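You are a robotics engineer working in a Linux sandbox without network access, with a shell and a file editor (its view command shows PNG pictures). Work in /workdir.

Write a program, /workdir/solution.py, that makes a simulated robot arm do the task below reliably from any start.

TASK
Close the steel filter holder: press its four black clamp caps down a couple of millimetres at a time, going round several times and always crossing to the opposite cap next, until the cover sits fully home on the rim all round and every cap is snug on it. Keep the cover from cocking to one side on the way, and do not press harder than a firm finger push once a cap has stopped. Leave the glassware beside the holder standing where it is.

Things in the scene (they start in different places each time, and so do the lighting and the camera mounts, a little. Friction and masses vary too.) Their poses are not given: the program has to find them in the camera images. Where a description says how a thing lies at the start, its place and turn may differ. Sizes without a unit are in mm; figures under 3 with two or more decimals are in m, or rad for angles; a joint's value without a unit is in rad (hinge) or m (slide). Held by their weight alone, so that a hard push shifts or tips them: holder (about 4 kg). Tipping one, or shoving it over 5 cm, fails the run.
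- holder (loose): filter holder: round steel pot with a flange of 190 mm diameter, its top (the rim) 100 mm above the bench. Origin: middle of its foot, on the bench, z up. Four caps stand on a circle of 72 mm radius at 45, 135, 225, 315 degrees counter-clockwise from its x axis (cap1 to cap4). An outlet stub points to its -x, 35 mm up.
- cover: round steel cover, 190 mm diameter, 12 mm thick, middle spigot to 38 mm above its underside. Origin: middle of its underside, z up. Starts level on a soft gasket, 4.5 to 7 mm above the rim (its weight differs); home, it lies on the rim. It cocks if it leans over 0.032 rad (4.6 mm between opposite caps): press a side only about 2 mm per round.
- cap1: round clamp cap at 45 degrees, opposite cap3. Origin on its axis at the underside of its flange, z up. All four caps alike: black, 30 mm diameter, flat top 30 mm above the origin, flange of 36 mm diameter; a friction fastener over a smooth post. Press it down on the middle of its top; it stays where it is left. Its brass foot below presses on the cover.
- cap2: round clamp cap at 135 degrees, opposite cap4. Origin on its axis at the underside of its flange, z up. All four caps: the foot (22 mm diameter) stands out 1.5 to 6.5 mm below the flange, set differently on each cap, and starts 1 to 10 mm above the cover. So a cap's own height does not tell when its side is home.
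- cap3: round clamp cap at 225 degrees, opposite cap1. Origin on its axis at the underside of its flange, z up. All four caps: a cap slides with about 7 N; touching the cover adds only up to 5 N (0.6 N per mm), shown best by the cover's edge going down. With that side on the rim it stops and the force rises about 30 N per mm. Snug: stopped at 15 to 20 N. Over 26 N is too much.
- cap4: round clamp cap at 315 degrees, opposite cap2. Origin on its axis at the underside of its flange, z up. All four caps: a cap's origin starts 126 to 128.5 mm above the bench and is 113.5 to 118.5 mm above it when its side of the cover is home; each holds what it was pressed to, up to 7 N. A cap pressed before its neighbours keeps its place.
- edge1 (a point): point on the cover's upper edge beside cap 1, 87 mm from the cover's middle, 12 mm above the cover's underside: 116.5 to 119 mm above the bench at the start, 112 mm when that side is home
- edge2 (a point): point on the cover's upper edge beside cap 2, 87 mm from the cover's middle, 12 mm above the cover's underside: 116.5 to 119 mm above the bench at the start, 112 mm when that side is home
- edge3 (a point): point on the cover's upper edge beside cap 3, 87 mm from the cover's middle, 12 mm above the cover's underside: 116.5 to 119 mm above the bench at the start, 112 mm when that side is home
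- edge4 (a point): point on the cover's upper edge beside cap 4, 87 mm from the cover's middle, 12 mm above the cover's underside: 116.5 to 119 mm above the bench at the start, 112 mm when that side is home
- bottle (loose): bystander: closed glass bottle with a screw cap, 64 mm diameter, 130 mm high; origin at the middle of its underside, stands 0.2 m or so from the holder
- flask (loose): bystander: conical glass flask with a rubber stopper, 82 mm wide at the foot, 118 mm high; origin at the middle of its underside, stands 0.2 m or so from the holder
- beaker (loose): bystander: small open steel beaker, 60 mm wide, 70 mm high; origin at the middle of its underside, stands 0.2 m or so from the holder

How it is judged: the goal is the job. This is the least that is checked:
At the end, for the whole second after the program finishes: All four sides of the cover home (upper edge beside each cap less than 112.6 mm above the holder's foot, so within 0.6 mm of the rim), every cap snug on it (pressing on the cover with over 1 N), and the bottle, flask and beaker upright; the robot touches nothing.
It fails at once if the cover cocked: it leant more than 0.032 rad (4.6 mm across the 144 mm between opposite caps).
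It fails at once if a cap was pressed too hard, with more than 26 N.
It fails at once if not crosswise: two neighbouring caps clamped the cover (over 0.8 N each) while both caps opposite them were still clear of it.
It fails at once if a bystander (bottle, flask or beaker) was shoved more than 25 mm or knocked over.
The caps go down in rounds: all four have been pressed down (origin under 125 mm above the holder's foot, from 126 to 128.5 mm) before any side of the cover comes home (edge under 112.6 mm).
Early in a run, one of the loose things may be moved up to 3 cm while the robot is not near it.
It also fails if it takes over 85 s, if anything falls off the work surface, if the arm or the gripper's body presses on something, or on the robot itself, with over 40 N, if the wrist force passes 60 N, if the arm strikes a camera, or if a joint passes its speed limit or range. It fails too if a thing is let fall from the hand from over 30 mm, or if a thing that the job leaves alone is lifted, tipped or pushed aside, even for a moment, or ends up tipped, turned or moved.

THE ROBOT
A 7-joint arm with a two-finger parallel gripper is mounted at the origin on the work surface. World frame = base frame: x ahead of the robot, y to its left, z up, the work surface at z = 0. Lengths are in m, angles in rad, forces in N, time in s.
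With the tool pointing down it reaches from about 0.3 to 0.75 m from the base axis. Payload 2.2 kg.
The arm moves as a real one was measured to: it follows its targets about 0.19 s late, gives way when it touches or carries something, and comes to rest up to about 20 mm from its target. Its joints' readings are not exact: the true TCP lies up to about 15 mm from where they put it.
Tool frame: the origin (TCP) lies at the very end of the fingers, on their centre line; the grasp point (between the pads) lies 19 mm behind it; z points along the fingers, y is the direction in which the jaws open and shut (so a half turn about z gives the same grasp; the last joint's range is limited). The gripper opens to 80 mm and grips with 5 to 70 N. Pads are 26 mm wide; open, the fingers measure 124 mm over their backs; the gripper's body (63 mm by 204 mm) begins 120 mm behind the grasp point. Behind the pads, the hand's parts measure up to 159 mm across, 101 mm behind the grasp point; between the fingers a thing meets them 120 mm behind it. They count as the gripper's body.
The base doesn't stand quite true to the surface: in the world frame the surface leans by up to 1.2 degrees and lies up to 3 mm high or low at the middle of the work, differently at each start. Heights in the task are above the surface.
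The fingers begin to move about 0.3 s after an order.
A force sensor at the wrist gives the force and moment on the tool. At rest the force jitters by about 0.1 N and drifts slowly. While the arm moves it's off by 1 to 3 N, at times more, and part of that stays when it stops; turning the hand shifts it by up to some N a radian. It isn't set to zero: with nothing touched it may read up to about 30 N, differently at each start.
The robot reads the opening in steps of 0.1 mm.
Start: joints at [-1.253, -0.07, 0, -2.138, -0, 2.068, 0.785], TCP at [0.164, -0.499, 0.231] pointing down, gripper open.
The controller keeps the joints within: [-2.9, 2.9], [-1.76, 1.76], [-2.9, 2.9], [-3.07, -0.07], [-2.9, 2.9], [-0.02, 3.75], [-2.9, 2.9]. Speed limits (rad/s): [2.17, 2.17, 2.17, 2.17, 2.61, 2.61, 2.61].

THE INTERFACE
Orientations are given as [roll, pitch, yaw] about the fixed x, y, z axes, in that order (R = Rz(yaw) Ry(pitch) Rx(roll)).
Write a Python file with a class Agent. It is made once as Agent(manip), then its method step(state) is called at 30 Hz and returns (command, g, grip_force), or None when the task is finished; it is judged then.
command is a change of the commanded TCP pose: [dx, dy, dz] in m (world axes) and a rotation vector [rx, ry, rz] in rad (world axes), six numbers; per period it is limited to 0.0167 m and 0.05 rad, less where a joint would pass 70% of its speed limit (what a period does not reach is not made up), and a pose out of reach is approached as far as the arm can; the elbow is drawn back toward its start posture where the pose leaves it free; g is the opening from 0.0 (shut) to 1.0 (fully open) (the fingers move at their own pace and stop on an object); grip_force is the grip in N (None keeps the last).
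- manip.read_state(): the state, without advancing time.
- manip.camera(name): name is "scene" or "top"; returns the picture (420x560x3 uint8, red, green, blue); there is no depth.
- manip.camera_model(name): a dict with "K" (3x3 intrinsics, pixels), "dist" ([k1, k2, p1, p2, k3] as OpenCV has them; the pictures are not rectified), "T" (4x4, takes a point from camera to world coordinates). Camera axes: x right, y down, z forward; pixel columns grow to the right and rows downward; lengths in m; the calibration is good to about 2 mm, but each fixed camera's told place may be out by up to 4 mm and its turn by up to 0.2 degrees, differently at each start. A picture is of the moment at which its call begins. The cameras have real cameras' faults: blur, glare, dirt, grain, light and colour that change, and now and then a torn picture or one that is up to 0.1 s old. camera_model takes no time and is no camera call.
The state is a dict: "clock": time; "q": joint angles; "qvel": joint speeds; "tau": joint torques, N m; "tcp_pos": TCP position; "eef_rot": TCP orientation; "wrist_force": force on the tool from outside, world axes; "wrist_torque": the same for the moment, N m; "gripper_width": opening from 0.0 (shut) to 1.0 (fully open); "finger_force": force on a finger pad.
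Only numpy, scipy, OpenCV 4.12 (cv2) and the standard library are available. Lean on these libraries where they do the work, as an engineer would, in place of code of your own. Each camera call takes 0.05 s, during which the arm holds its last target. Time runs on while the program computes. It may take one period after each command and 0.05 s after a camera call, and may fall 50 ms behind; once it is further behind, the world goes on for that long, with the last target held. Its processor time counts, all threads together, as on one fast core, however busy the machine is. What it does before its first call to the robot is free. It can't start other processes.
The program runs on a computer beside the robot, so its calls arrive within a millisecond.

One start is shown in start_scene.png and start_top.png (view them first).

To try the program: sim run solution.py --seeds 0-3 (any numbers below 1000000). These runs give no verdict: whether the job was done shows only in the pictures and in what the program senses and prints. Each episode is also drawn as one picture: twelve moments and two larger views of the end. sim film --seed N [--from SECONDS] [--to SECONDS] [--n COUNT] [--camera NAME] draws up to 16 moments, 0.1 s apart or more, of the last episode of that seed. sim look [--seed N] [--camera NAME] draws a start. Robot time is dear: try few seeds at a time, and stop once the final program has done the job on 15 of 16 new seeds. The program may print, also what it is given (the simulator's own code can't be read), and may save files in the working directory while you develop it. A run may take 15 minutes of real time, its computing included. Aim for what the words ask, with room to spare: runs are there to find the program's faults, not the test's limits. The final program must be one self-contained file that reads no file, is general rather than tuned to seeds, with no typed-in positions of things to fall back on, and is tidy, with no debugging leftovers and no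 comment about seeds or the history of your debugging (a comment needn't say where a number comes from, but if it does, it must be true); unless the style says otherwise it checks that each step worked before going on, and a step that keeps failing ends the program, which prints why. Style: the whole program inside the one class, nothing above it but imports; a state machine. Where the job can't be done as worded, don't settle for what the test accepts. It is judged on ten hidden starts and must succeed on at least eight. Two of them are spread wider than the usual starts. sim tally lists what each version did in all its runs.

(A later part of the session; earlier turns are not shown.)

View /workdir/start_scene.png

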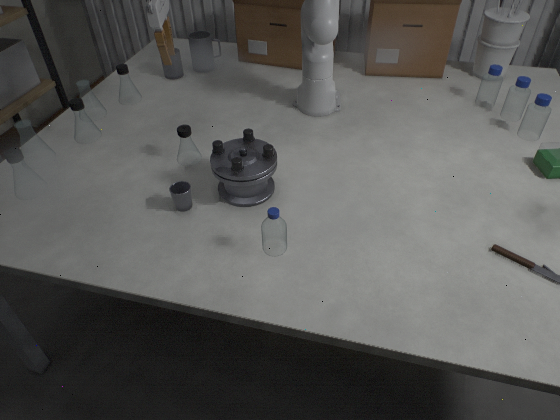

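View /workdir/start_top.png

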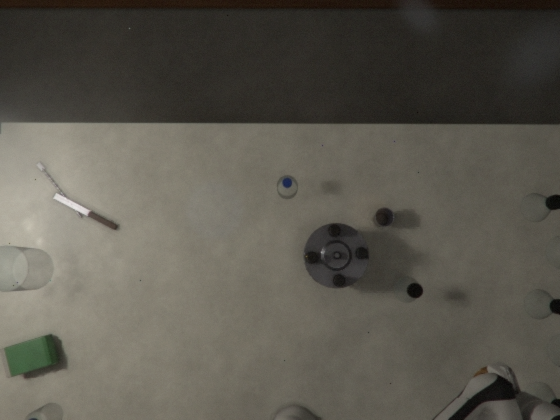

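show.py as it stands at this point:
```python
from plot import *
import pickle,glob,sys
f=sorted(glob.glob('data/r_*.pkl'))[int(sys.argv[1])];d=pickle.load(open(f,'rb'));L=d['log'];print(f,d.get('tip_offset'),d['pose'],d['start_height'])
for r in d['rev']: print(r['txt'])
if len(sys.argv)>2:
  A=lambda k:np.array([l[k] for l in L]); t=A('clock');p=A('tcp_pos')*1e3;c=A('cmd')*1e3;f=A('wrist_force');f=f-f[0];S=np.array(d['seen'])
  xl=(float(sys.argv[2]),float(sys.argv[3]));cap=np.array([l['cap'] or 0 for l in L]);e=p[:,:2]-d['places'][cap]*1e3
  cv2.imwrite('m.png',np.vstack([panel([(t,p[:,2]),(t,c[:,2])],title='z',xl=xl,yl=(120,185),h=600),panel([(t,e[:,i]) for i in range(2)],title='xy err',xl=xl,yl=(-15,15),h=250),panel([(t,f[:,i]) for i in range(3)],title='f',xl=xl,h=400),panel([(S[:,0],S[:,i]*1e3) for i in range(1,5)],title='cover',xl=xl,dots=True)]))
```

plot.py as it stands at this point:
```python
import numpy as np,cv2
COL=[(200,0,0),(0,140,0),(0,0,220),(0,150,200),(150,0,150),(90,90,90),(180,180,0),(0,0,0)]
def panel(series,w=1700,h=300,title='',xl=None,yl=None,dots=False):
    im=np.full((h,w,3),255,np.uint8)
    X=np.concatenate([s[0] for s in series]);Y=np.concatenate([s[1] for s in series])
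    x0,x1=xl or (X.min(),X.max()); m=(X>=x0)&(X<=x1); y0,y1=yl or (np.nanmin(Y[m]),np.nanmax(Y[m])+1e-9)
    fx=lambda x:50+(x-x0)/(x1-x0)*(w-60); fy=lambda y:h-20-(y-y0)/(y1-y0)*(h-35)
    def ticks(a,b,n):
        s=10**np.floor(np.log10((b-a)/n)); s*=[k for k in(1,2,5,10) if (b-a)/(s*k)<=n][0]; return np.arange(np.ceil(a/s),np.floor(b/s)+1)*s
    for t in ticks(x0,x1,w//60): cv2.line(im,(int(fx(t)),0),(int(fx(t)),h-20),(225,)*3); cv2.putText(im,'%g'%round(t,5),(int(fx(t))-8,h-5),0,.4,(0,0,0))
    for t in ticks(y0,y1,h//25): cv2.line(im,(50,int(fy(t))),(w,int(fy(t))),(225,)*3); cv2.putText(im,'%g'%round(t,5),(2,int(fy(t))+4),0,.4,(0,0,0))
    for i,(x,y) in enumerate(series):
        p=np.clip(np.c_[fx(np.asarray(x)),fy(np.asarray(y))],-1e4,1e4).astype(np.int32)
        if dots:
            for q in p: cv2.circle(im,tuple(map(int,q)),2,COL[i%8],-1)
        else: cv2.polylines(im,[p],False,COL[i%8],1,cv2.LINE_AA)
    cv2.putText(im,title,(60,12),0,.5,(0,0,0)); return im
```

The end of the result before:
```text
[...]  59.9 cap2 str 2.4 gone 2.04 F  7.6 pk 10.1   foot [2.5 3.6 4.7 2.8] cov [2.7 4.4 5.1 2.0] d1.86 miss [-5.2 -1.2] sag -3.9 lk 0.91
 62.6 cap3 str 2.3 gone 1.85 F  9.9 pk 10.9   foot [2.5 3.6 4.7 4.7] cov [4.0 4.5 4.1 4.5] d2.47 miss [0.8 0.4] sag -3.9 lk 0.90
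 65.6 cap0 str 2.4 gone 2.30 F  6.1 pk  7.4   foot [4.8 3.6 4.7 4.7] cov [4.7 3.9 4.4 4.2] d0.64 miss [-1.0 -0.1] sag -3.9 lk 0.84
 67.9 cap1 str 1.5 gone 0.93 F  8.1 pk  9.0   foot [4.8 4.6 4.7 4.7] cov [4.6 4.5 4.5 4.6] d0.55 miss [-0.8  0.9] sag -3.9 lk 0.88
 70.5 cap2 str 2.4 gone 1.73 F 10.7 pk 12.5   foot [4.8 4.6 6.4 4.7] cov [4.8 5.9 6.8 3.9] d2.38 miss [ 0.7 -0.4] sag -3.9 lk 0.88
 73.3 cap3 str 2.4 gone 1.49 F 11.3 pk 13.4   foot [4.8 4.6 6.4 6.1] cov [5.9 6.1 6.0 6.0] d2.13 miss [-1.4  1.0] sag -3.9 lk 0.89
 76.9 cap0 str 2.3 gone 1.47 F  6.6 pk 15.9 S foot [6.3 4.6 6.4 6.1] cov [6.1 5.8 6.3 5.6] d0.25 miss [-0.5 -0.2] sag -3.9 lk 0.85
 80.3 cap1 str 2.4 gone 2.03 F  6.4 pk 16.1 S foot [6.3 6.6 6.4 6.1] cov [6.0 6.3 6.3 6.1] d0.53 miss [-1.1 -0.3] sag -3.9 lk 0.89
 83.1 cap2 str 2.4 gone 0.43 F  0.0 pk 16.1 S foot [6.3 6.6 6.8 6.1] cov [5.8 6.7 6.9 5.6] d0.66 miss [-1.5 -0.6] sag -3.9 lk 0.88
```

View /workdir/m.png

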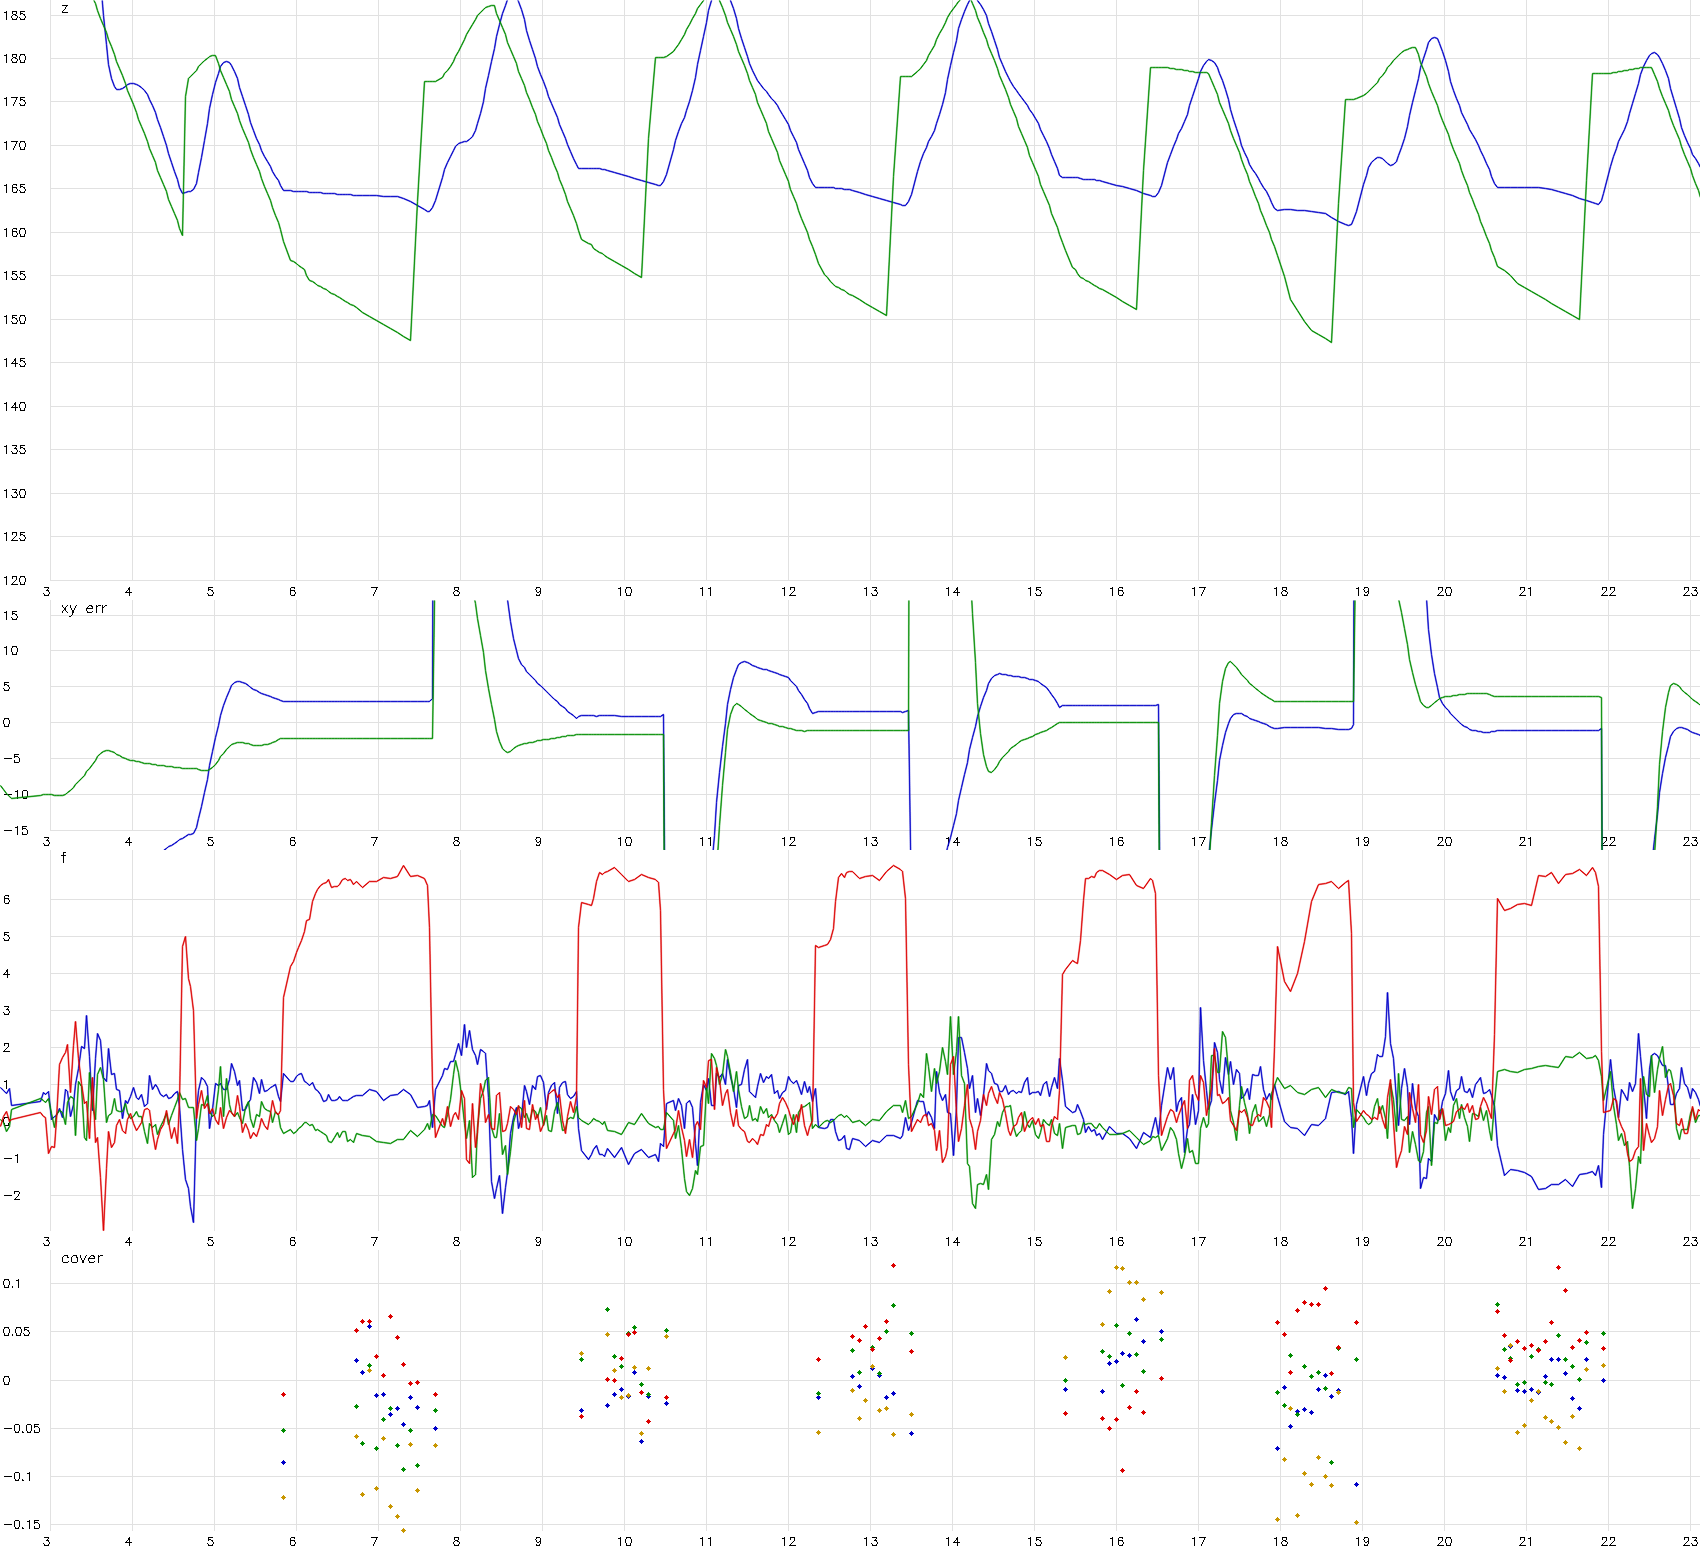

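```bash
cd /workdir; python3 show.py -1 64 84 >/dev/null; cat > t9.py <<'E'
from plot import *
import pickle,glob
from scipy.ndimage import gaussian_filter1d as G
np.set_printoptions(precision=4,suppress=True)
o=[]
for f in sorted(glob.glob('data/r_*.pkl')):
    d=pickle.load(open(f,'rb'));L=d['log'];A=lambda k:np.array([l[k] for l in L]);t=A('clock');T=np.arange(7,t[-1]-1,.02)
    I=lambda a,s=0:np.stack([np.interp(T-s,t,a[:,i]) for i in range(a.shape[1])],1)
    p=I(A('tcp_pos'));c=I(A('cmd'),.19);tag=A('tag');cap=np.array([l['cap'] or 0 for l in L])
    st=np.flatnonzero((tag[1:]=='travel')&(tag[:-1]!='travel'))+1
    S={}
    for i in st[6:]:
        key=(cap[i-1],cap[i]);m=(T>t[i]-.3)&(T<t[i]+1.6)
        if key not in S and m.sum()>90:S[key]=(T[m]-t[i],(p-c)[m,2]*1e3);print(key,(d['places'][cap[i]]-d['places'][cap[i-1]]))
    o.append(panel(list(S.values()),h=450,yl=(-20,15)))
cv2.imwrite('z.png',np.vstack(o))
E
python3 t9.py
```

View /workdir/m.png

View /workdir/z.png

```text
(np.int64(1), np.int64(2)) [0.0549 0.0857]
(np.int64(2), np.int64(3)) [ 0.0308 -0.1407]
(np.int64(3), np.int64(0)) [0.0549 0.0857]
(np.int64(0), np.int64(2)) [-0.0857  0.0549]
(np.int64(3), np.int64(2)) [-0.0308  0.1407]
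(np.int64(2), np.int64(0)) [ 0.0857 -0.0549]
(np.int64(0), np.int64(1)) [-0.1407 -0.0308]
(np.int64(2), np.int64(2)) [0. 0.]
(np.int64(0), np.int64(1)) [-0.1411 -0.0285]
(np.int64(1), np.int64(2)) [0.0563 0.0848]
(np.int64(2), np.int64(3)) [ 0.0285 -0.1411]
(np.int64(3), np.int64(0)) [0.0563 0.0848]
(np.int64(1), np.int64(3)) [ 0.0848 -0.0563]
(np.int64(3), np.int64(3)) [0. 0.]
(np.int64(3), np.int64(2)) [-0.0285  0.1411]
```

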